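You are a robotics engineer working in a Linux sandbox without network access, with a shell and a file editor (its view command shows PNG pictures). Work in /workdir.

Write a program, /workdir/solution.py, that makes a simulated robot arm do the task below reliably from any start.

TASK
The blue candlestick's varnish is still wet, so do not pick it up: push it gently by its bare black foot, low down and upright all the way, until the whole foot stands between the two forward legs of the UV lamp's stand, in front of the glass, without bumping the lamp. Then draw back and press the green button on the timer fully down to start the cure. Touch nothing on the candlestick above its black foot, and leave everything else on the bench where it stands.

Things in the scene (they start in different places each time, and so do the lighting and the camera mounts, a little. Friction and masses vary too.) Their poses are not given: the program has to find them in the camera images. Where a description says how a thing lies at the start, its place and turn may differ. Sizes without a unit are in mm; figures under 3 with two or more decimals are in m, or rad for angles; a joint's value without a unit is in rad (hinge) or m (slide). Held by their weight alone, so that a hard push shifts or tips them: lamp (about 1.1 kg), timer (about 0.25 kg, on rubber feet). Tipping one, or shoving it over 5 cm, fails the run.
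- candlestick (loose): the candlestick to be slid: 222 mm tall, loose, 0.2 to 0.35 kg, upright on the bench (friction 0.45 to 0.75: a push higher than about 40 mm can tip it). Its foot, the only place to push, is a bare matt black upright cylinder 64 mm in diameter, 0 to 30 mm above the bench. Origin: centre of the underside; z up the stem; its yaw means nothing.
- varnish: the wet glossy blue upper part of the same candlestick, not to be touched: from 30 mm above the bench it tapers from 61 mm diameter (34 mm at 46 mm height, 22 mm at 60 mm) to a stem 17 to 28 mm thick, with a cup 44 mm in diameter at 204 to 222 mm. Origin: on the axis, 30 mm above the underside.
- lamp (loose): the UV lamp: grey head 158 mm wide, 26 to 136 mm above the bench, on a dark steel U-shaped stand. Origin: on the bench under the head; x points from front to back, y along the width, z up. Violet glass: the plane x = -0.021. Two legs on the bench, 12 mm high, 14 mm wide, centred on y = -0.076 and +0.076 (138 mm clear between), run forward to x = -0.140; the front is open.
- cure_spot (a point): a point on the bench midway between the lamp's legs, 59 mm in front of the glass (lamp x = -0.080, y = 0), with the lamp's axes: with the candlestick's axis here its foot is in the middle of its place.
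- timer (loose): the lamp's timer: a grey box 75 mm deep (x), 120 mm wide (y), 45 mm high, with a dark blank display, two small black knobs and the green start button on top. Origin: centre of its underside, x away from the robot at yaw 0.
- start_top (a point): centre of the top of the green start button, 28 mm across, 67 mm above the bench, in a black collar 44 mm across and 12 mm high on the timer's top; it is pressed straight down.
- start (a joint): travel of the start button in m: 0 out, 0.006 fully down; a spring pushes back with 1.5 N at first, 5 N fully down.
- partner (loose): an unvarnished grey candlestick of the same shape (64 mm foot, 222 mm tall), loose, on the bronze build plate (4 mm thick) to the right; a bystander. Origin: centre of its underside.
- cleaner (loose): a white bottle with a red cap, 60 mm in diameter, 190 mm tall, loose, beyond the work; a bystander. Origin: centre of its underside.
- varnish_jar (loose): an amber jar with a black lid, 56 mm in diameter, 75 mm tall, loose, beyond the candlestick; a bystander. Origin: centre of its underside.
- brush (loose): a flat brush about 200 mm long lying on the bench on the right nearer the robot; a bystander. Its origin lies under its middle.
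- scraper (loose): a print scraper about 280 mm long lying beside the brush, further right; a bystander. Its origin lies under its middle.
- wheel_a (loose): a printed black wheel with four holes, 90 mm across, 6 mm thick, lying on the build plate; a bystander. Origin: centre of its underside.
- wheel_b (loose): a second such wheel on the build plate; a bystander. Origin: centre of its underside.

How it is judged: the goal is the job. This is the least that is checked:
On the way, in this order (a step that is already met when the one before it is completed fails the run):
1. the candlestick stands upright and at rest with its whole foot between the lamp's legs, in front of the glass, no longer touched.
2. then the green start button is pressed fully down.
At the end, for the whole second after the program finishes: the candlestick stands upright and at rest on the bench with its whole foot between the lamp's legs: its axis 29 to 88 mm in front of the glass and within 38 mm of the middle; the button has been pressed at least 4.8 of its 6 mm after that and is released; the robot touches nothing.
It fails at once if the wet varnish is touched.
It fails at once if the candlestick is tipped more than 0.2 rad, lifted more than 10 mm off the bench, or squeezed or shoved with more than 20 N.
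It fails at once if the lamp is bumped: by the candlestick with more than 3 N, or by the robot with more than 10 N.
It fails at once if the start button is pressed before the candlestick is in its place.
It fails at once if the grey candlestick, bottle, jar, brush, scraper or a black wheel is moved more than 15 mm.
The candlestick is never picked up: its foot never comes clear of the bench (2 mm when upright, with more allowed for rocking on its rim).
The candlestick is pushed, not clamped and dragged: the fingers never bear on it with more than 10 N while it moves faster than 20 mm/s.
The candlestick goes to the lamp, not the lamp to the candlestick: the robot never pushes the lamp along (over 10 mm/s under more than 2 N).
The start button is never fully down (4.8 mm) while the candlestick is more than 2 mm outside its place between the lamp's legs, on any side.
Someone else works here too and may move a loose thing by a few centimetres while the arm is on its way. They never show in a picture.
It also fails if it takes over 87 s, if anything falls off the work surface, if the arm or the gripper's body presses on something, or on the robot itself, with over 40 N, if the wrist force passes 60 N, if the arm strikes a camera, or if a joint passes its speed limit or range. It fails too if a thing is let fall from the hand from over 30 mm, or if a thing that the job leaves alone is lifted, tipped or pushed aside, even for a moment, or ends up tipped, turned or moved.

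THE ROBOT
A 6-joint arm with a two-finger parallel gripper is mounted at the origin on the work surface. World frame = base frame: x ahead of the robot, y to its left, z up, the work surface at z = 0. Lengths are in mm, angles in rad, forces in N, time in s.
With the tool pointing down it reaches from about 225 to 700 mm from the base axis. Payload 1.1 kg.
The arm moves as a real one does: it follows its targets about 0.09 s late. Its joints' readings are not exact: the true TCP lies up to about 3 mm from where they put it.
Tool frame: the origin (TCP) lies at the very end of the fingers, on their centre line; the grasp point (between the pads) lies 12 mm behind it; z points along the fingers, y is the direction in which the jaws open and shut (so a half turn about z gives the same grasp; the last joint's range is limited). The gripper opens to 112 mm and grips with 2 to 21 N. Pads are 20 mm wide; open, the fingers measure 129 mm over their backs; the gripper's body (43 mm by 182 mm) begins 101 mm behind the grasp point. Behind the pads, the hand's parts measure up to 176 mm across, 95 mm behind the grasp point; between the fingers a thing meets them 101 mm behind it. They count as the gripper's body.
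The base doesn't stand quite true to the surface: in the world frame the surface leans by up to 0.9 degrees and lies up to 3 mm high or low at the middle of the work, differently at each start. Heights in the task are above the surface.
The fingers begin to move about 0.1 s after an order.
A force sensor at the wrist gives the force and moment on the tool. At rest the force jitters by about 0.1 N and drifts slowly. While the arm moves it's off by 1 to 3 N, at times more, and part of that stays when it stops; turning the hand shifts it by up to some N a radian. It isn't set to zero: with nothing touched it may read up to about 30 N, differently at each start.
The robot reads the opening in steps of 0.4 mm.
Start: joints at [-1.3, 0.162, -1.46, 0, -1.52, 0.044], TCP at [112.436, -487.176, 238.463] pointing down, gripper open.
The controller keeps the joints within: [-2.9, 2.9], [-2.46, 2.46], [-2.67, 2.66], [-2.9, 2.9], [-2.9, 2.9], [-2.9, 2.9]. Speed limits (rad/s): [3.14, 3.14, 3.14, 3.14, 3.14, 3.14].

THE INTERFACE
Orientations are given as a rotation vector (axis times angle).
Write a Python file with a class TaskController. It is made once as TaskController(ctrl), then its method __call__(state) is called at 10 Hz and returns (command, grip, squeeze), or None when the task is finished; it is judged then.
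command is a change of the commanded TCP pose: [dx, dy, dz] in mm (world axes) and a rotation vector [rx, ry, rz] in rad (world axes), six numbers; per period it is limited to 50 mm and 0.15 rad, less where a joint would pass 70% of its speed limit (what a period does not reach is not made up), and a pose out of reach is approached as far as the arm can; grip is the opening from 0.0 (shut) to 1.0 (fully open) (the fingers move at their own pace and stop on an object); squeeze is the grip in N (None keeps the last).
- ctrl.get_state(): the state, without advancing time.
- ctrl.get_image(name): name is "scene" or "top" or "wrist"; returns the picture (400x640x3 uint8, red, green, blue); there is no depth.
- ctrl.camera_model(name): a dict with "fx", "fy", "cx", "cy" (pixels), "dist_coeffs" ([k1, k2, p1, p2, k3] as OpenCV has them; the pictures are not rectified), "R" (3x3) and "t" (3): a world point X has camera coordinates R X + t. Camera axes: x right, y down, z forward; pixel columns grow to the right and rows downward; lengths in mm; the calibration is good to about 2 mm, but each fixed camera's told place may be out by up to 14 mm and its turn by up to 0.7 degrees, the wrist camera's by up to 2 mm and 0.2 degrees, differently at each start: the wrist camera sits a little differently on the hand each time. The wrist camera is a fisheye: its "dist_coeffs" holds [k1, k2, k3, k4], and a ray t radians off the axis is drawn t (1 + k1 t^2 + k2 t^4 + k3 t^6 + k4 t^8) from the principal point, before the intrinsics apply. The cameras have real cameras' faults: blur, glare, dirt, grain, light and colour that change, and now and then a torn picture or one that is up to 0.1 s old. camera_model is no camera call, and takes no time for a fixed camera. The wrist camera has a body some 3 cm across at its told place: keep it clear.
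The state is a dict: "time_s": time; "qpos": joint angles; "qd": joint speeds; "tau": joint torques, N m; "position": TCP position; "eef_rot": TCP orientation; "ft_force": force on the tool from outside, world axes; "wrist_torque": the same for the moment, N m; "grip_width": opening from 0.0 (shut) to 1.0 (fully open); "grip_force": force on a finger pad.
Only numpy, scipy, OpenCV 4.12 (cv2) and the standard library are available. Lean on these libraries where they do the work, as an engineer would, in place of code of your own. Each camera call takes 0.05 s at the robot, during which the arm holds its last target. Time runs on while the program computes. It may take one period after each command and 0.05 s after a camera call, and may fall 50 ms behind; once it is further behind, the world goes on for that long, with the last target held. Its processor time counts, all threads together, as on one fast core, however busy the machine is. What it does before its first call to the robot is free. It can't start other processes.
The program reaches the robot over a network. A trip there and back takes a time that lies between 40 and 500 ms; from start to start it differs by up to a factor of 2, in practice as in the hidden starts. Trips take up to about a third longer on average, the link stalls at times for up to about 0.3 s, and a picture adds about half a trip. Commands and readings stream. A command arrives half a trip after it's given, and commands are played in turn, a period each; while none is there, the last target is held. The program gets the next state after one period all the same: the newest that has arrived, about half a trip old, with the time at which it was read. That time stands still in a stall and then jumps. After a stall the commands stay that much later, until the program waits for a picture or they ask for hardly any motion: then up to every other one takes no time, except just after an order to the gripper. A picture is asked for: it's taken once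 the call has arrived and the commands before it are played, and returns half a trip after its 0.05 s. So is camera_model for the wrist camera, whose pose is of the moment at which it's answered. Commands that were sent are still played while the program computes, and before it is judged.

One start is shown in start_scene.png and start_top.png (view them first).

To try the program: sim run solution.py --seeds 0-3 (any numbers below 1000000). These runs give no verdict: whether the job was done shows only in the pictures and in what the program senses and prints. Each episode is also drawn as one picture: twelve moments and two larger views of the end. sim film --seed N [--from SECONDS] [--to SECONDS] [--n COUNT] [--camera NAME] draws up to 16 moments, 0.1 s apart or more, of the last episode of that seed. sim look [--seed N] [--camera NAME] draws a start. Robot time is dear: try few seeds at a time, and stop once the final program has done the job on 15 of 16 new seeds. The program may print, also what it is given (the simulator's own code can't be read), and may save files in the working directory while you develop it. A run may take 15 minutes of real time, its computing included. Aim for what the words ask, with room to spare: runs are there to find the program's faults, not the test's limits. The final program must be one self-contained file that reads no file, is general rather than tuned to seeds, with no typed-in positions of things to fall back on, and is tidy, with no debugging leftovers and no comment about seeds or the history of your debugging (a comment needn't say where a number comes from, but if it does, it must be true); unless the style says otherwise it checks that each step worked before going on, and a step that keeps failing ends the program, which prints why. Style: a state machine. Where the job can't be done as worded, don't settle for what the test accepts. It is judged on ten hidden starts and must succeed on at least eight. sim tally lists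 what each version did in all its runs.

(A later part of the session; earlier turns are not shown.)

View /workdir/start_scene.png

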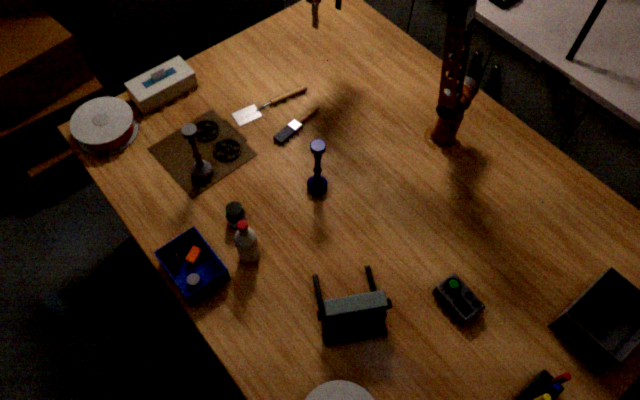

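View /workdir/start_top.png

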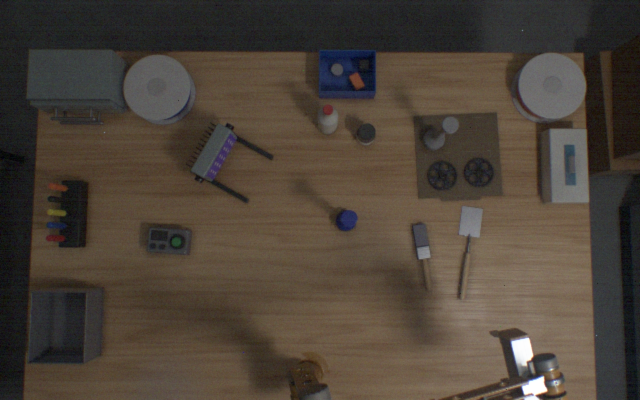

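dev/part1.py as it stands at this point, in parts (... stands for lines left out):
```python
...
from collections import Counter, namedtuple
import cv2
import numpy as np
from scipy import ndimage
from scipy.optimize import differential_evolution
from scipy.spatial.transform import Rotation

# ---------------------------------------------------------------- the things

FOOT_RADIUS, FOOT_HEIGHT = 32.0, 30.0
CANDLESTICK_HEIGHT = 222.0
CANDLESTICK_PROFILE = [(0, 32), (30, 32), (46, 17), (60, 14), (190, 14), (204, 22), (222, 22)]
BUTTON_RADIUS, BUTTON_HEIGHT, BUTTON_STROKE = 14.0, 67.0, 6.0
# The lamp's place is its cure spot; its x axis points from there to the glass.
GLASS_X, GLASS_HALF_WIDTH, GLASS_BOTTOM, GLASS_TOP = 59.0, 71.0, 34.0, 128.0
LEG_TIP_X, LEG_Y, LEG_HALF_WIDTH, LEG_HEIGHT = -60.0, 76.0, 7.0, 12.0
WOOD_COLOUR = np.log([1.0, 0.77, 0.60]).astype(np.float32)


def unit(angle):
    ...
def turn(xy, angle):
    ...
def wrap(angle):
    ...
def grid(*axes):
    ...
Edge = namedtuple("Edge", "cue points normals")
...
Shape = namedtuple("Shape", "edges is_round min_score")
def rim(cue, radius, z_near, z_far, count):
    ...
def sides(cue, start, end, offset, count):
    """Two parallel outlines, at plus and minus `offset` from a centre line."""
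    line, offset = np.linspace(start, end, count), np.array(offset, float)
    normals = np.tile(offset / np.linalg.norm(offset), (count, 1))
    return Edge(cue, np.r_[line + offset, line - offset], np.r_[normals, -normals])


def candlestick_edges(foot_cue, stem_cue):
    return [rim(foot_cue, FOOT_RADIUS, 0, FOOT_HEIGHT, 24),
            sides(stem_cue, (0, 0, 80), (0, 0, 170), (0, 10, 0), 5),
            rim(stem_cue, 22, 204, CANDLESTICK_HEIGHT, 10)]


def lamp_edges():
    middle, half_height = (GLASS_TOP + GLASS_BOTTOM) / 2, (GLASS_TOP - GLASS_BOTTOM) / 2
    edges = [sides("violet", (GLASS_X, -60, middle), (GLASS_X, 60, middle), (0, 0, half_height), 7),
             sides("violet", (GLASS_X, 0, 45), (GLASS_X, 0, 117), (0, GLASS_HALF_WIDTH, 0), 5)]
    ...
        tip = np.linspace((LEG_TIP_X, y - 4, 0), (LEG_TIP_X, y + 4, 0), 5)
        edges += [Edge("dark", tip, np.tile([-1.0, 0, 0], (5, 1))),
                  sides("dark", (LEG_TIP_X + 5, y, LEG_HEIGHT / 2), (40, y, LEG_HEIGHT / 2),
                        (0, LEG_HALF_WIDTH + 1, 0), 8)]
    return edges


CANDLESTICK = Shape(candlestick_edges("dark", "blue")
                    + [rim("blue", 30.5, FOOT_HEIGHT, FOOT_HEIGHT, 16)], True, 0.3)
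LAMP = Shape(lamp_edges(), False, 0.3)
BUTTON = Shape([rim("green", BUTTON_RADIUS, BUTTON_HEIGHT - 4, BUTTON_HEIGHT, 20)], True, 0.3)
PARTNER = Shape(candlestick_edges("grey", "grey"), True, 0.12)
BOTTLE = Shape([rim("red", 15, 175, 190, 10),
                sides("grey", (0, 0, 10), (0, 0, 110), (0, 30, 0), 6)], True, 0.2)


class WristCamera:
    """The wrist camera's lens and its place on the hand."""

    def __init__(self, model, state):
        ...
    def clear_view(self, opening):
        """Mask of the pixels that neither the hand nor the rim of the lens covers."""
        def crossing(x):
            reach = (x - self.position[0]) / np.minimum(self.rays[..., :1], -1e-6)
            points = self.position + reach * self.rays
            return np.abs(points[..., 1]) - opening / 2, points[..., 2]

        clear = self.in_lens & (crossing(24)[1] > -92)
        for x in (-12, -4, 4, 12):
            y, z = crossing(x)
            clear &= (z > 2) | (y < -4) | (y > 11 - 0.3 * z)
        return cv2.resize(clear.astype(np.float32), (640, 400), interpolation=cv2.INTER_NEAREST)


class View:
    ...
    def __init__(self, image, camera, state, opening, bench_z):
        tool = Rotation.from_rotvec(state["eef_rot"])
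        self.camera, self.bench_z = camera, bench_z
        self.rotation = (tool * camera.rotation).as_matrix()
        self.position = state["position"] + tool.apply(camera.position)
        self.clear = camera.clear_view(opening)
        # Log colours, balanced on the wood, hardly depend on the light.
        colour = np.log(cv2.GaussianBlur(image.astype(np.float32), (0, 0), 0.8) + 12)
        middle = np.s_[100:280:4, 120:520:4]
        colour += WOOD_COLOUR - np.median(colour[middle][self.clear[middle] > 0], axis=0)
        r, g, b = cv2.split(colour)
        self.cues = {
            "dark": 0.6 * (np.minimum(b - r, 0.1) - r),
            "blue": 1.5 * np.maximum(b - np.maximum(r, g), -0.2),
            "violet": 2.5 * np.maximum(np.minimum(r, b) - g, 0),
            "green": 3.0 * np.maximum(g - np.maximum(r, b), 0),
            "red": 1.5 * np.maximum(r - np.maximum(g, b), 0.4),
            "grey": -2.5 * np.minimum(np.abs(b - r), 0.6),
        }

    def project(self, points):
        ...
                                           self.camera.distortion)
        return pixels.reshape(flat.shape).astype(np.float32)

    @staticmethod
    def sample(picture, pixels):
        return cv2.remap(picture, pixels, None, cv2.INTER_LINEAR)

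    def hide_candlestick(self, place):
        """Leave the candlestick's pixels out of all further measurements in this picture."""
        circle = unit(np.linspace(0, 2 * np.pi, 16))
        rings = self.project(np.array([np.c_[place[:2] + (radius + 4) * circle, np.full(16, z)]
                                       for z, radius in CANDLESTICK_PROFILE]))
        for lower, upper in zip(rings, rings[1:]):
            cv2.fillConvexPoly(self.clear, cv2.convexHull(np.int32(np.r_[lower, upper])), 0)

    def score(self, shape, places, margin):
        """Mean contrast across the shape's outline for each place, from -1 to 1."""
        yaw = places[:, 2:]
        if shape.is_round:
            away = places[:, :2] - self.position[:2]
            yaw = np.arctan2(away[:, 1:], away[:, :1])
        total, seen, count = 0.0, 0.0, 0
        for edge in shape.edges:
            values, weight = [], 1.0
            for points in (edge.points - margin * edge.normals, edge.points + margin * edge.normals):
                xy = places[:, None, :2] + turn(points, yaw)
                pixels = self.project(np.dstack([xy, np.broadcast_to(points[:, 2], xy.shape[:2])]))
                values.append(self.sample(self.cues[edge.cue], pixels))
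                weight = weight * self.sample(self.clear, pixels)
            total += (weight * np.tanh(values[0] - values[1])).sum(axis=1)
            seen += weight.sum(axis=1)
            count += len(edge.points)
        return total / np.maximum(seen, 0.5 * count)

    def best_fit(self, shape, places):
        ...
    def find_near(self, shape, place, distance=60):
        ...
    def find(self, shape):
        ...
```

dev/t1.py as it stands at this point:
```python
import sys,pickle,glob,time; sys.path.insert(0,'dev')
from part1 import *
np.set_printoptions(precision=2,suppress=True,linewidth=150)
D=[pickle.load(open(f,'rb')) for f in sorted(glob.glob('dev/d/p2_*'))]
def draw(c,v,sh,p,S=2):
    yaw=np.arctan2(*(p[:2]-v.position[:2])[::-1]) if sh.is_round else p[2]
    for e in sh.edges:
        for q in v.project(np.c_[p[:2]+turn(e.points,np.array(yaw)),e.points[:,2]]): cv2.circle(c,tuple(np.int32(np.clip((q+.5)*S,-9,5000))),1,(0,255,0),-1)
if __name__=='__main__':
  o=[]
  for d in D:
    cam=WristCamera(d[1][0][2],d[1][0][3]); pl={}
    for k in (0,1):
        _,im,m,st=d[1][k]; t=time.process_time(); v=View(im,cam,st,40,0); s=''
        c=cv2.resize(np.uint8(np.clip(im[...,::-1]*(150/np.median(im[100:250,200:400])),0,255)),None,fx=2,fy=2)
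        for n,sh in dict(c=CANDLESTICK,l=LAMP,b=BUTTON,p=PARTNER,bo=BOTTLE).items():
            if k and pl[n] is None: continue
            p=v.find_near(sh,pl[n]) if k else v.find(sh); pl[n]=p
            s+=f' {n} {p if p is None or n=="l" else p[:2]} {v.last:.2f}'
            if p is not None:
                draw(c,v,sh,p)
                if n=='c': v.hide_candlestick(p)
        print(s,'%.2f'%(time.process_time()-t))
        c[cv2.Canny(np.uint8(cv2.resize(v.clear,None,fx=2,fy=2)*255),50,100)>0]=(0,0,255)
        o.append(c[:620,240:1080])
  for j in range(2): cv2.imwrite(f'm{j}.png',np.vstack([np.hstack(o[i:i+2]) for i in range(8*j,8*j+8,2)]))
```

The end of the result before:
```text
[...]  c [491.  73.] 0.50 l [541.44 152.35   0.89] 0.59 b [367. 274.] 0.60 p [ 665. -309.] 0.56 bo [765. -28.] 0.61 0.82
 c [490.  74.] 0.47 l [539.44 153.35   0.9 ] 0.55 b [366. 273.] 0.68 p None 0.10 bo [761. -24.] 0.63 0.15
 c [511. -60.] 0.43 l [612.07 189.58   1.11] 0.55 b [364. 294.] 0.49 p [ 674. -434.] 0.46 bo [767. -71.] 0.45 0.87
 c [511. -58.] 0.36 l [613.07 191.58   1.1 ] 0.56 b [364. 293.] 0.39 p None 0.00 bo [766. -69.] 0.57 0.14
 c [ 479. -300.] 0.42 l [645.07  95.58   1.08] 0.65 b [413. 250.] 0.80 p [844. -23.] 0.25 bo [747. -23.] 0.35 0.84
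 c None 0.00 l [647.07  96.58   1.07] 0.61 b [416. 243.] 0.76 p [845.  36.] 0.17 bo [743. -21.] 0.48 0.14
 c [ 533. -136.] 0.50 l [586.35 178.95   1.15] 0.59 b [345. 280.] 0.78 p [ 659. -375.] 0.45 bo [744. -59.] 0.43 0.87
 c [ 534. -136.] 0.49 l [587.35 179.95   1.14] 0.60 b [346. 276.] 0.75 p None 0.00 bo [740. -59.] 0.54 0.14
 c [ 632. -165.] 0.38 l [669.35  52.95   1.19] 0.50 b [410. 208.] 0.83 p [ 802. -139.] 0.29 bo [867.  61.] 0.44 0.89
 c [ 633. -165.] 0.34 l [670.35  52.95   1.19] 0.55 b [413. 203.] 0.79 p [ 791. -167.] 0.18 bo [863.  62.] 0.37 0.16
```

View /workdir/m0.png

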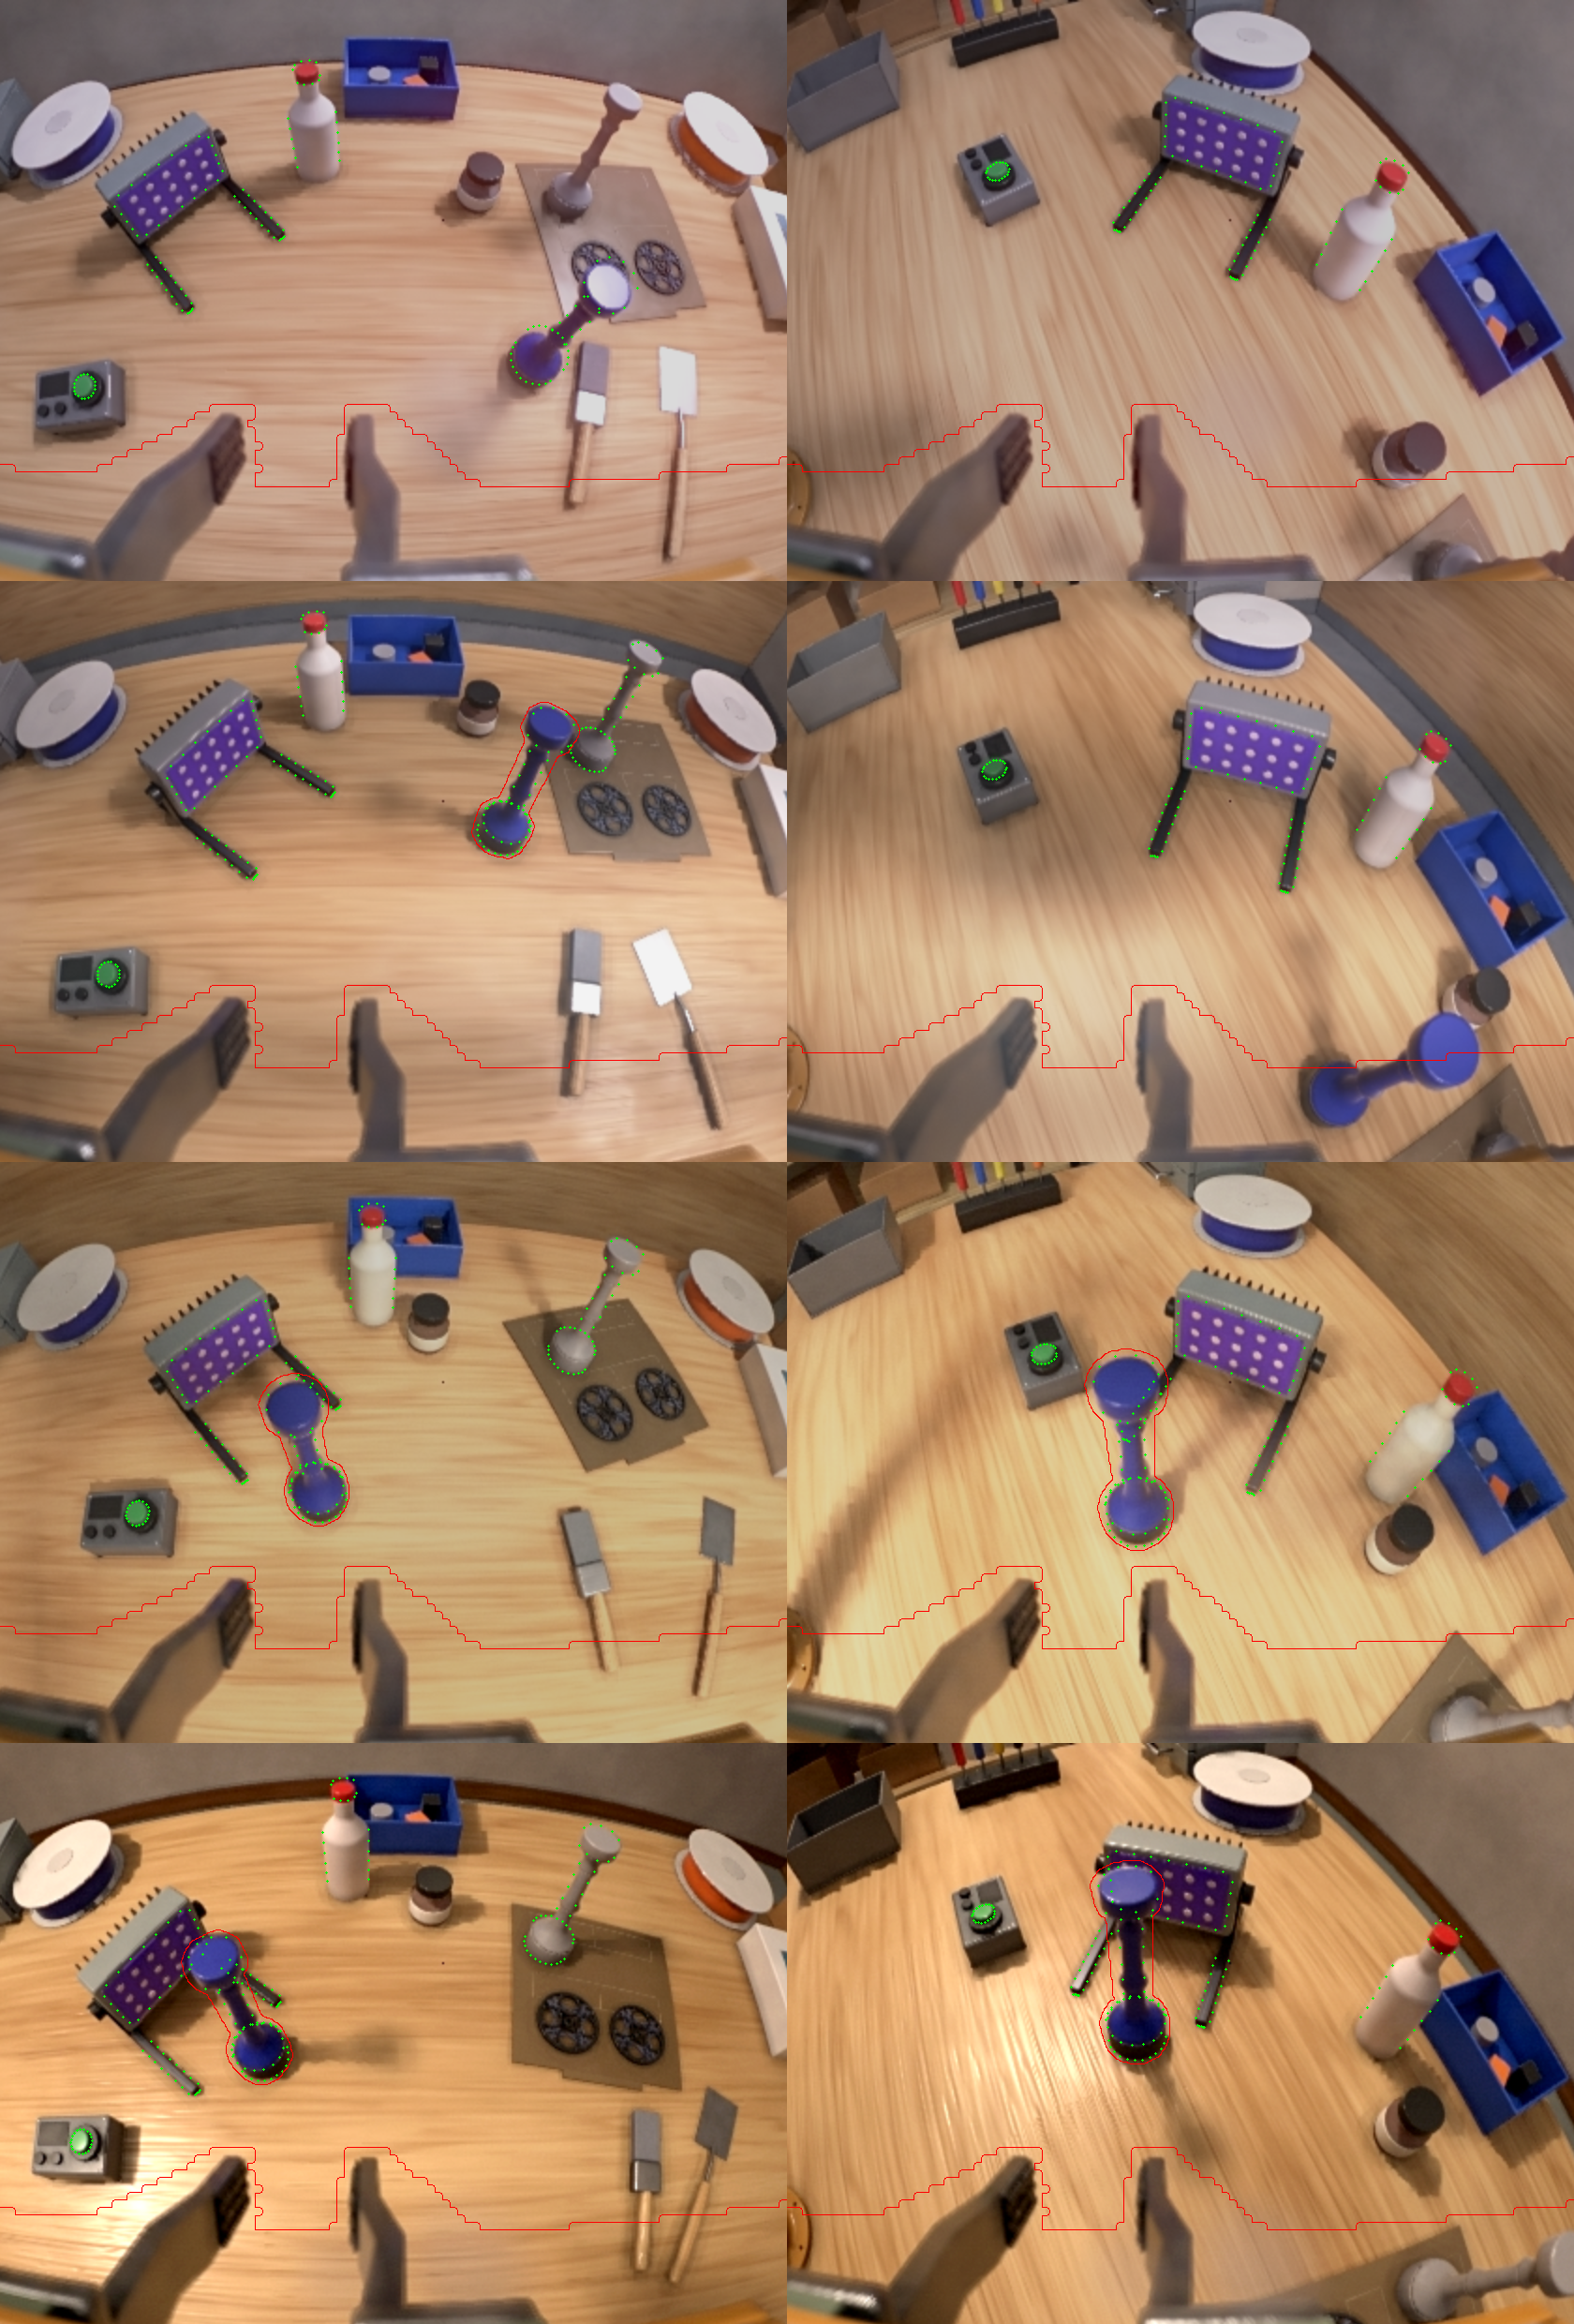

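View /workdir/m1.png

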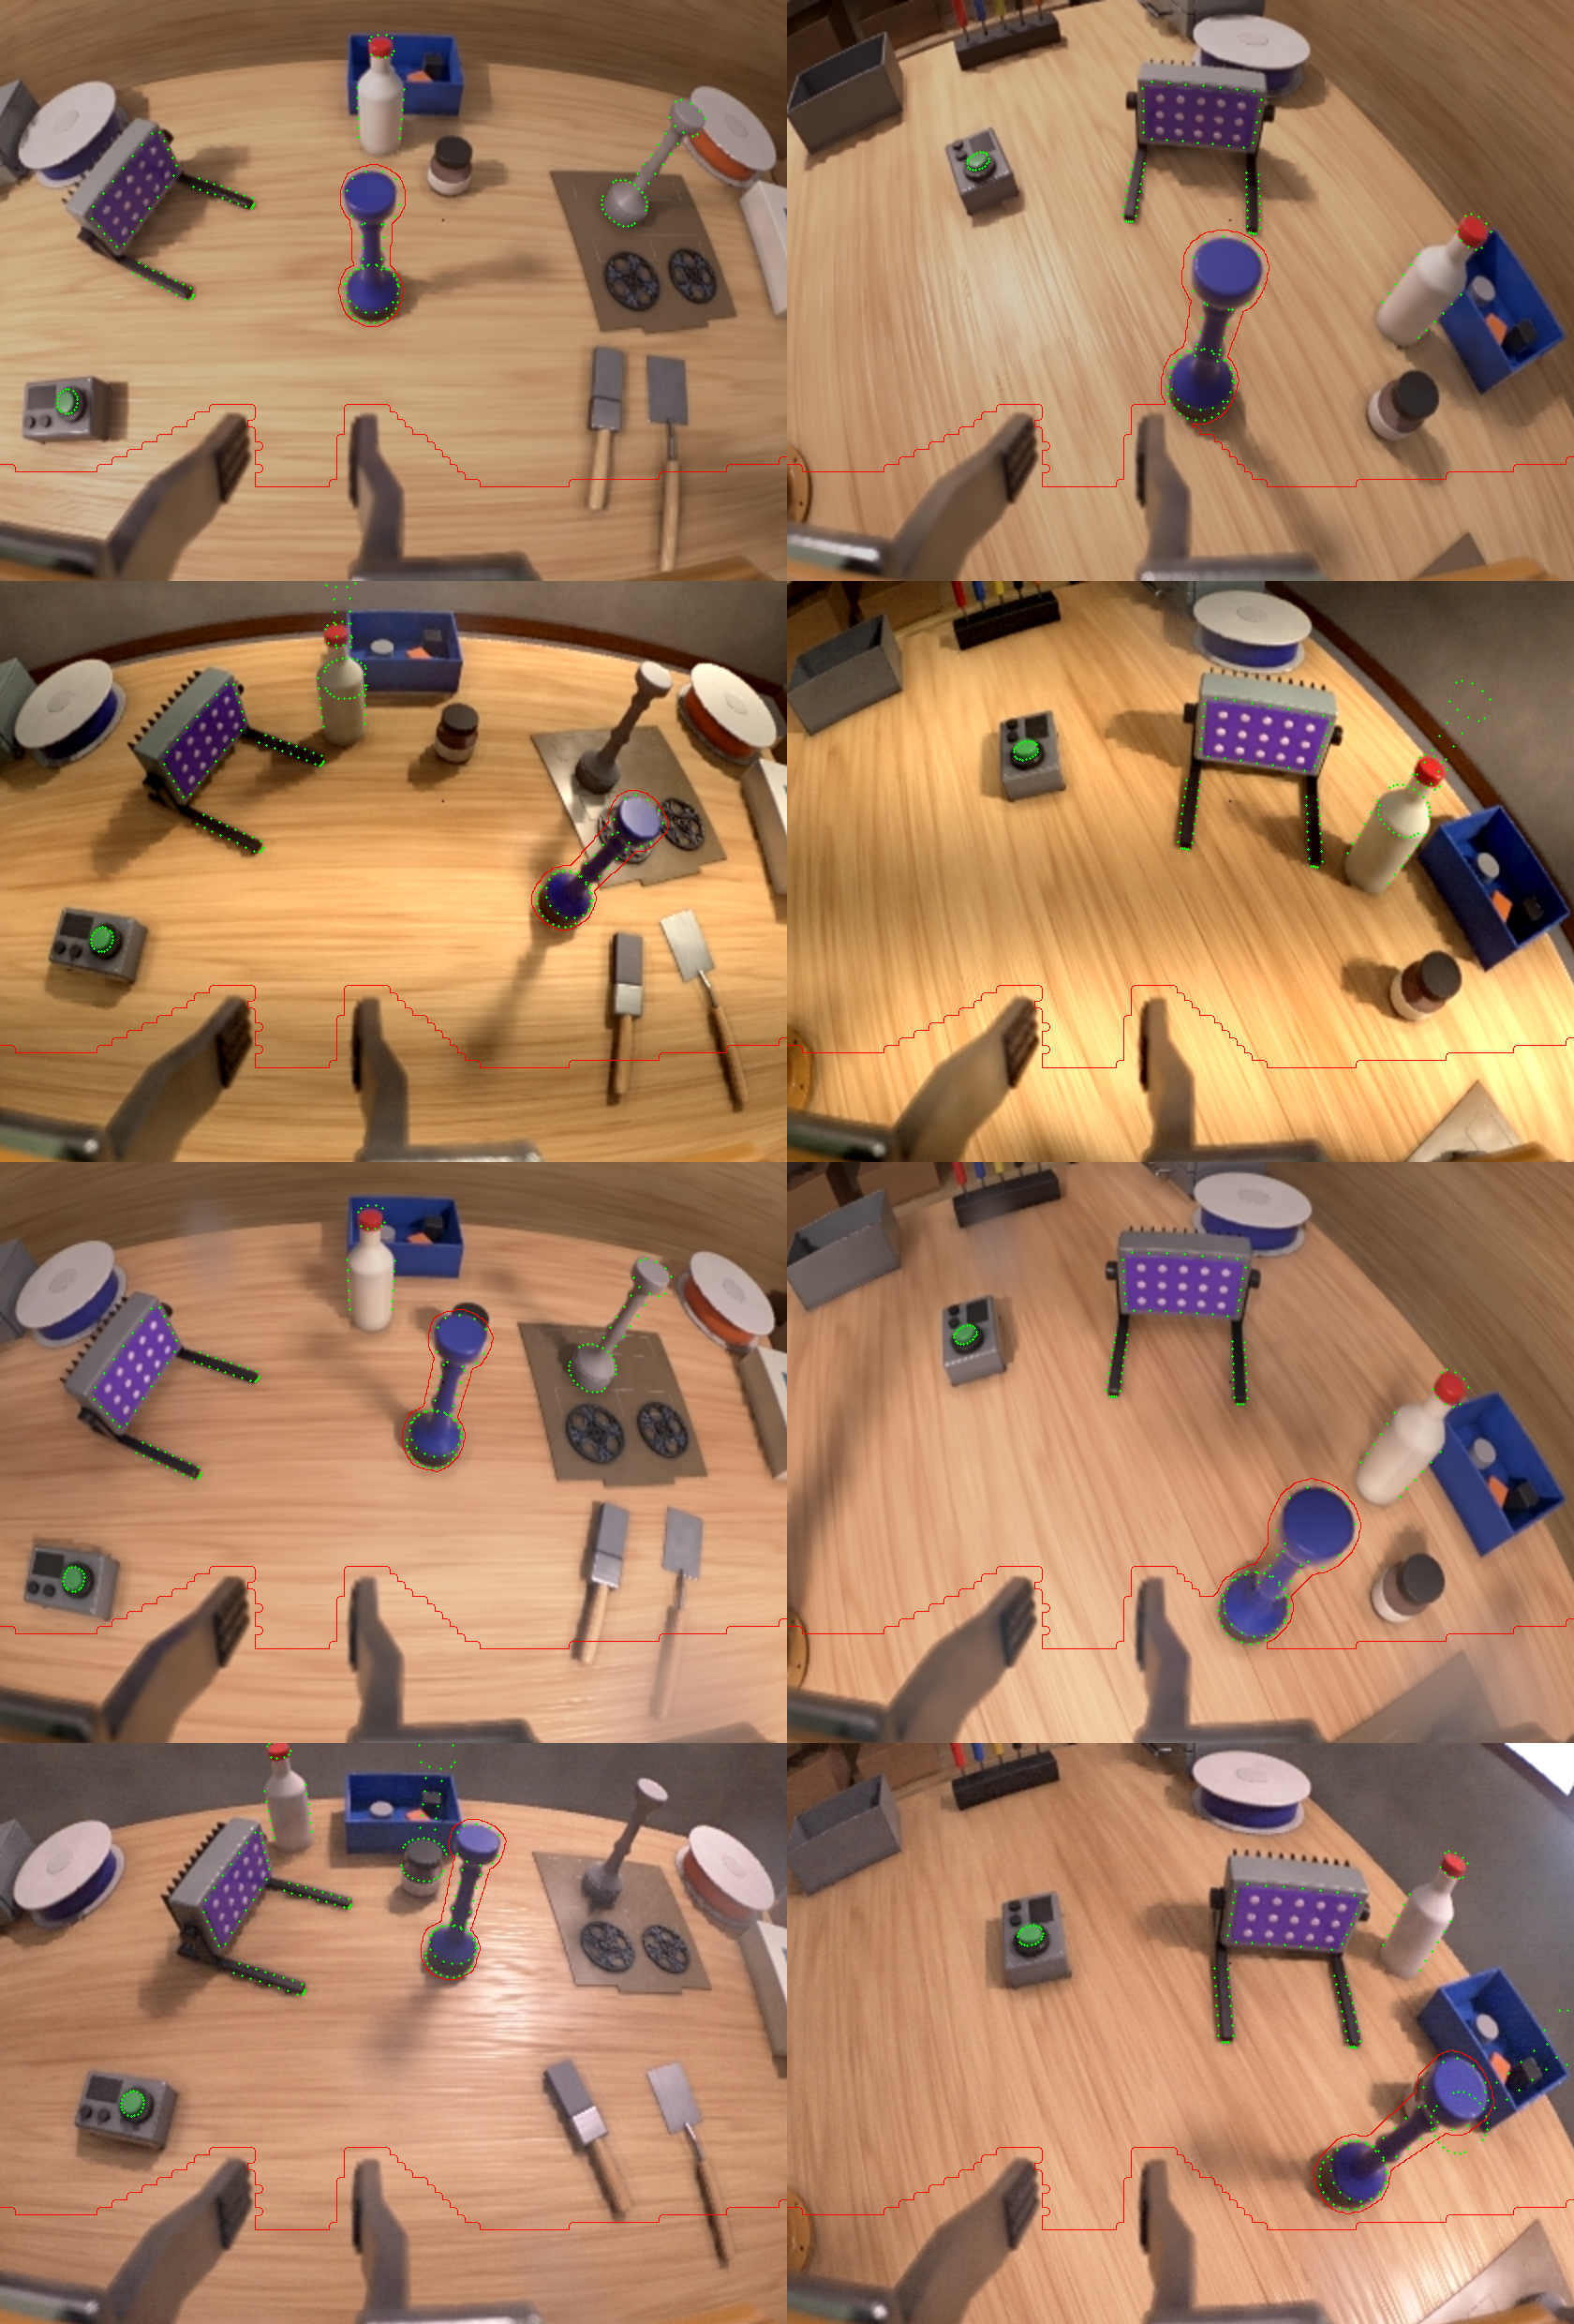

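```bash
cd /workdir; python3 - <<'E'
s=open('dev/part1.py').read()
s=s.replace('"blue": 1.5 * np.maximum(b - np.maximum(r, g), -0.2),','"blue": 2.0 * np.maximum(b - g, -0.1),')
s=s.replace('''            "grey": -2.5 * np.minimum(np.abs(b - r), 0.6),
''','''            "grey": -2.5 * np.minimum(np.abs(b - r), 0.6),
            "any": cv2.merge([2.0 * g, 3.0 * (b - r)]),
''')
s=s.replace('''            total += (weight * np.tanh(values[0] - values[1])).sum(axis=1)
''','''            step = values[0] - values[1]
            if edge.cue == "any":
                step = np.linalg.norm(step, axis=-1)
            total += (weight * np.tanh(step)).sum(axis=1)
''')
s=s.replace('''def candlestick_edges(foot_cue, stem_cue):
    return [rim(foot_cue, FOOT_RADIUS, 0, FOOT_HEIGHT, 24),
            sides(stem_cue, (0, 0, 80), (0, 0, 170), (0, 10, 0), 5),
            rim(stem_cue, 22, 204, CANDLESTICK_HEIGHT, 10)]
''','''def candlestick_edges(foot_cue, foot_count, stem_cue):
    return [rim(foot_cue, FOOT_RADIUS, 0, FOOT_HEIGHT, foot_count),
            sides(stem_cue, (0, 0, 70), (0, 0, 170), (0, 10, 0), 5),
            rim(stem_cue, 22, 204, CANDLESTICK_HEIGHT, 8)]
''')
s=s.replace('candlestick_edges("dark", "blue")','candlestick_edges("dark", 24, "blue")').replace('candlestick_edges("grey", "grey")','candlestick_edges("grey", 8, "grey") + candlestick_edges("any", 8, "any")')
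s=s.replace('crossing(24)[1] > -92','crossing(21)[1] > -103').replace('(y > 11 - 0.3 * z)','(y > 11 - 0.2 * z)')
s=s.replace('''    def hide_candlestick(self, place):
        """Leave the candlestick's pixels out''','''    def hide(self, place, profile):
        """Leave a round thing's pixels out''').replace('for z, radius in CANDLESTICK_PROFILE]','for z, radius in profile]')
s=s.replace('BUTTON_RADIUS, BUTTON_HEIGHT,','BOTTLE_PROFILE = [(0, 30), (130, 30), (190, 15)]\nBUTTON_RADIUS, BUTTON_HEIGHT,',1)
s=s.replace('rim("red", 15, 175, 190, 10)','rim("red", 14, 178, 190, 10)')
open('dev/part1.py','w').write(s)
s=open('dev/t1.py').read()
s=s.replace("if n=='c': v.hide_candlestick(p)","if n=='c': v.hide(p,CANDLESTICK_PROFILE)\n                if n=='bo': v.hide(p,BOTTLE_PROFILE)").replace("p=PARTNER,bo=BOTTLE","bo=BOTTLE,p=PARTNER").replace("for k in (0,1)","for k in (0,)")
s=s.replace("pl[n]=p\n","""pl[n]=p
            if sh.is_round:
                C=grid(np.arange(150, 900, 10.0), np.arange(-600, 650, 10.0), [0.0]).reshape(-1,3); sc=v.score(sh,C,8.); b=C[sc.argmax()]; far=np.linalg.norm(C-b,axis=1)>70
                s+=' (%.2f/%.2f)'%(sc.max(),sc[far].max())
""")
s=s.replace("for j in range(2)","for j in range(1)")
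open('dev/t1.py','w').write(s)
E
python3 dev/t1.py
```

View /workdir/m0.png

```text
 (0.51/0.33) c [ 431. -257.] 0.41 l [595.17 151.42   0.73] 0.56 (0.87/0.00) b [384. 270.] 0.82 (0.61/0.30) bo [717.  11.] 0.57 (0.45/0.45) p [484. 153.] 0.35 1.64
 (0.69/0.41) c [ 582. -230.] 0.56 l [613.44  85.35   0.91] 0.56 (0.78/0.00) b [375. 236.] 0.72 (0.52/0.32) bo [777.  10.] 0.50 (0.55/0.48) p [ 734. -393.] 0.48 1.55
 (0.72/0.47) c [462.   2.] 0.60 l [578.17  78.42   0.73] 0.55 (0.83/0.00) b [423. 204.] 0.77 (0.63/0.31) bo [742. -62.] 0.51 (0.68/0.49) p [ 685. -349.] 0.62 1.59
 (0.70/0.39) c [491.  73.] 0.57 l [541.44 152.35   0.89] 0.59 (0.60/0.00) b [367. 274.] 0.60 (0.67/0.36) bo [757. -27.] 0.63 (0.73/0.52) p [ 665. -309.] 0.65 1.54
 (0.69/0.51) c [512. -59.] 0.54 l [612.07 189.58   1.11] 0.55 (0.48/0.00) b [364. 294.] 0.49 (0.56/0.26) bo [763. -71.] 0.53 (0.63/0.43) p [ 674. -434.] 0.55 1.83
 (0.67/0.29) c [ 478. -299.] 0.56 l [645.07  95.58   1.08] 0.64 (0.86/0.00) b [413. 250.] 0.80 (0.42/0.38) bo [746. -22.] 0.36 (0.47/0.46) p [559. 152.] 0.45 1.95
 (0.67/0.38) c [ 533. -136.] 0.57 l [586.35 178.95   1.15] 0.59 (0.86/0.00) b [345. 280.] 0.79 (0.57/0.37) bo [734. -58.] 0.48 (0.62/0.48) p [ 660. -374.] 0.56 1.99
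 (0.54/0.27) c [ 632. -165.] 0.46 l [669.35  52.95   1.19] 0.50 (0.87/0.00) b [410. 208.] 0.83 (0.52/0.33) bo [861.  59.] 0.46 (0.48/0.45) p [361. 153.] 0.38 1.95
```

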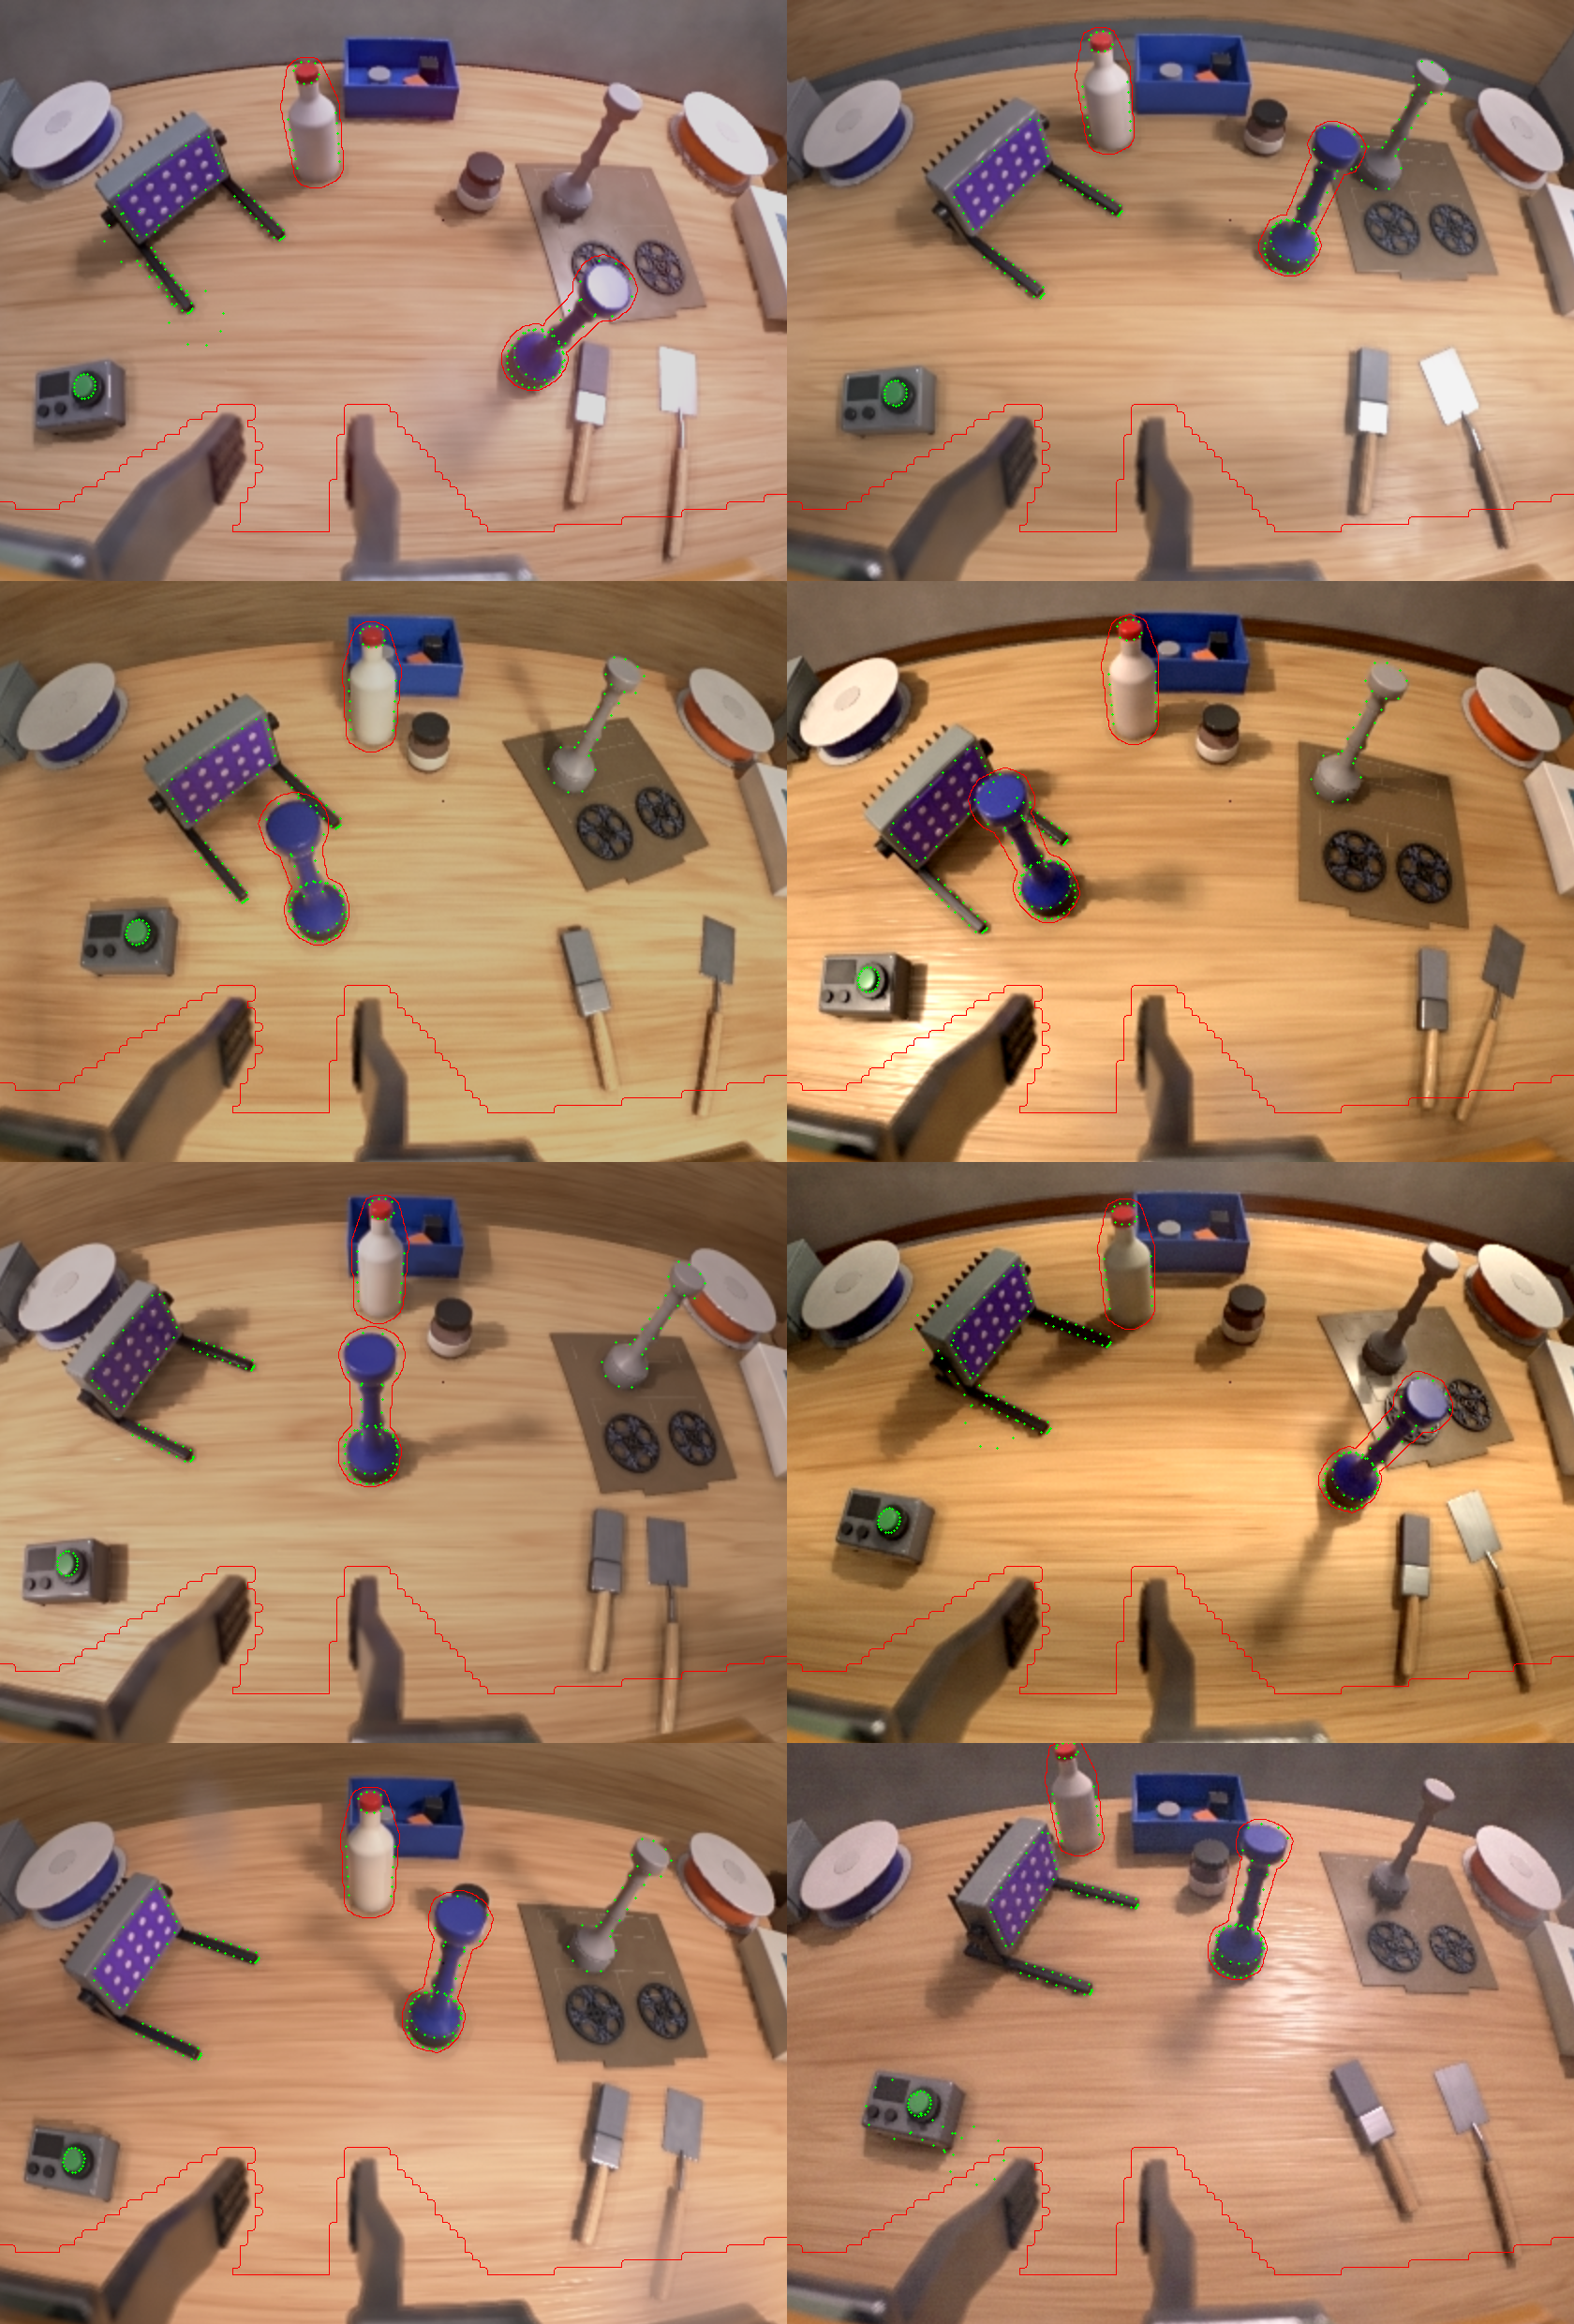

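```bash
cd /workdir; cat > dev/t2.py <<'E'
import sys; sys.path.insert(0,'dev')
from t1 import *
C=grid(np.arange(150, 900, 10.0), np.arange(-600, 650, 10.0), [0.0]).reshape(-1,3)
CR=C[C[:,1]<0]
P={'ga':Shape(candlestick_edges("grey", 8, "grey") + candlestick_edges("any", 8, "any"),True,0),'g':Shape(candlestick_edges("grey", 12, "grey"),True,0),'a':Shape(candlestick_edges("any", 12, "any"),True,0),'gd':Shape(candlestick_edges("gd", 12, "gd"),True,0)}
B=Shape([rim("red", 13, 178, 190, 12),rim("grey",30,0,120,14)],True,0)
B2=Shape([rim("red", 13, 178, 190, 14),rim("grey",30,0,120,8),sides("grey", (0, 0, 20), (0, 0, 110), (0, 30, 0), 3)],True,0)
o=[]
for d in D:
    cam=WristCamera(d[1][0][2],d[1][0][3]); _,im,m,st=d[1][0]; v=View(im,cam,st,40,0)
    v.hide(v.find(CANDLESTICK),CANDLESTICK_PROFILE)
    col=np.log(cv2.GaussianBlur(im.astype(np.float32),(0,0),.8)+12)
    v.cues['gd']=v.cues['grey']-1.0*col[...,1]
    s=''
    for n,sh,c in [('B',B,C),('B2',B2,C)]+[(k,x,CR) for k,x in P.items()]:
        sc=v.score(sh,c,8.); b=c[sc.argmax()]; far=np.linalg.norm(c-b,axis=1)>70
        b=v.best_fit(sh,c)
        s+=f' {n} {b[:2]} %.2f/%.2f'%(sc.max(),sc[far].max())
        if n=='B2': v.hide(b,BOTTLE_PROFILE)
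    print(s)
    cells=grid(np.arange(150,900,4.),np.arange(-600,650,4.),[3.])[:,:,0]; px=v.project(cells)
    f=[]
    for ch in (col[...,1],col[...,2]-col[...,0]):
        a=v.sample(ch,px); w=v.sample(v.clear,px)>.99
        a[~w]=np.median(a[w]); bg=cv2.resize(ndimage.median_filter(a[::4,::4],15),a.shape[::-1]); f.append(a-bg)
    cl=np.hypot(f[0]/.5,np.maximum(f[1],0)/.2)
    ob=cv2.morphologyEx(np.uint8(cl>1),cv2.MORPH_OPEN,np.ones((2,2)))
    I=v.sample(im,px)[...,::-1].copy(); I[~w]=0; J=I.copy(); J[ob>0]=(0,0,255)
    o.append(cv2.resize(J[::-1,::-1],None,fx=2,fy=2))
cv2.imwrite('m.png',np.vstack([np.hstack(o[i:i+2]) for i in (0,2,4,6)]))
E
python3 dev/t2.py
```

View /workdir/m.png

```text
 B [717.  11.] 0.59/0.34 B2 [717.  11.] 0.62/0.33 ga [ 673. -343.] 0.41/0.40 g [829. -18.] 0.25/0.24 a [ 671. -342.] 0.79/0.59 gd [ 669. -341.] 0.39/0.32
 B [778.   8.] 0.59/0.37 B2 [778.  10.] 0.57/0.35 ga [ 734. -393.] 0.55/0.38 g [ 734. -396.] 0.35/0.24 a [ 734. -391.] 0.73/0.65 gd [ 731. -389.] 0.46/0.30
 B [743. -61.] 0.55/0.31 B2 [743. -61.] 0.61/0.31 ga [ 685. -349.] 0.68/0.43 g [ 686. -350.] 0.60/0.28 a [ 686. -349.] 0.74/0.69 gd [ 685. -347.] 0.52/0.40
 B [760. -26.] 0.62/0.39 B2 [758. -27.] 0.68/0.38 ga [ 665. -309.] 0.73/0.44 g [ 665. -309.] 0.65/0.25 a [ 662. -309.] 0.78/0.69 gd [ 663. -309.] 0.68/0.31
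 B [763. -69.] 0.59/0.36 B2 [761. -69.] 0.55/0.33 ga [ 674. -434.] 0.63/0.42 g [ 675. -435.] 0.54/0.31 a [ 673. -434.] 0.70/0.67 gd [ 672. -433.] 0.48/0.33
 B [746. -19.] 0.42/0.37 B2 [746. -21.] 0.45/0.40 ga [ 699. -396.] 0.46/0.44 g [ 489. -342.] 0.28/0.25 a [ 684. -389.] 0.86/0.68 gd [ 679. -387.] 0.41/0.39
 B [736. -58.] 0.56/0.40 B2 [735. -58.] 0.54/0.37 ga [ 660. -374.] 0.62/0.37 g [ 659. -375.] 0.52/0.24 a [ 659. -372.] 0.72/0.68 gd [ 660. -372.] 0.58/0.29
 B [862.  60.] 0.41/0.34 B2 [862.  59.] 0.46/0.33 ga [ 792. -429.] 0.44/0.41 g [ 804. -138.] 0.30/0.23 a [ 790. -428.] 0.65/0.62 gd [ 781. -424.] 0.37/0.31
```

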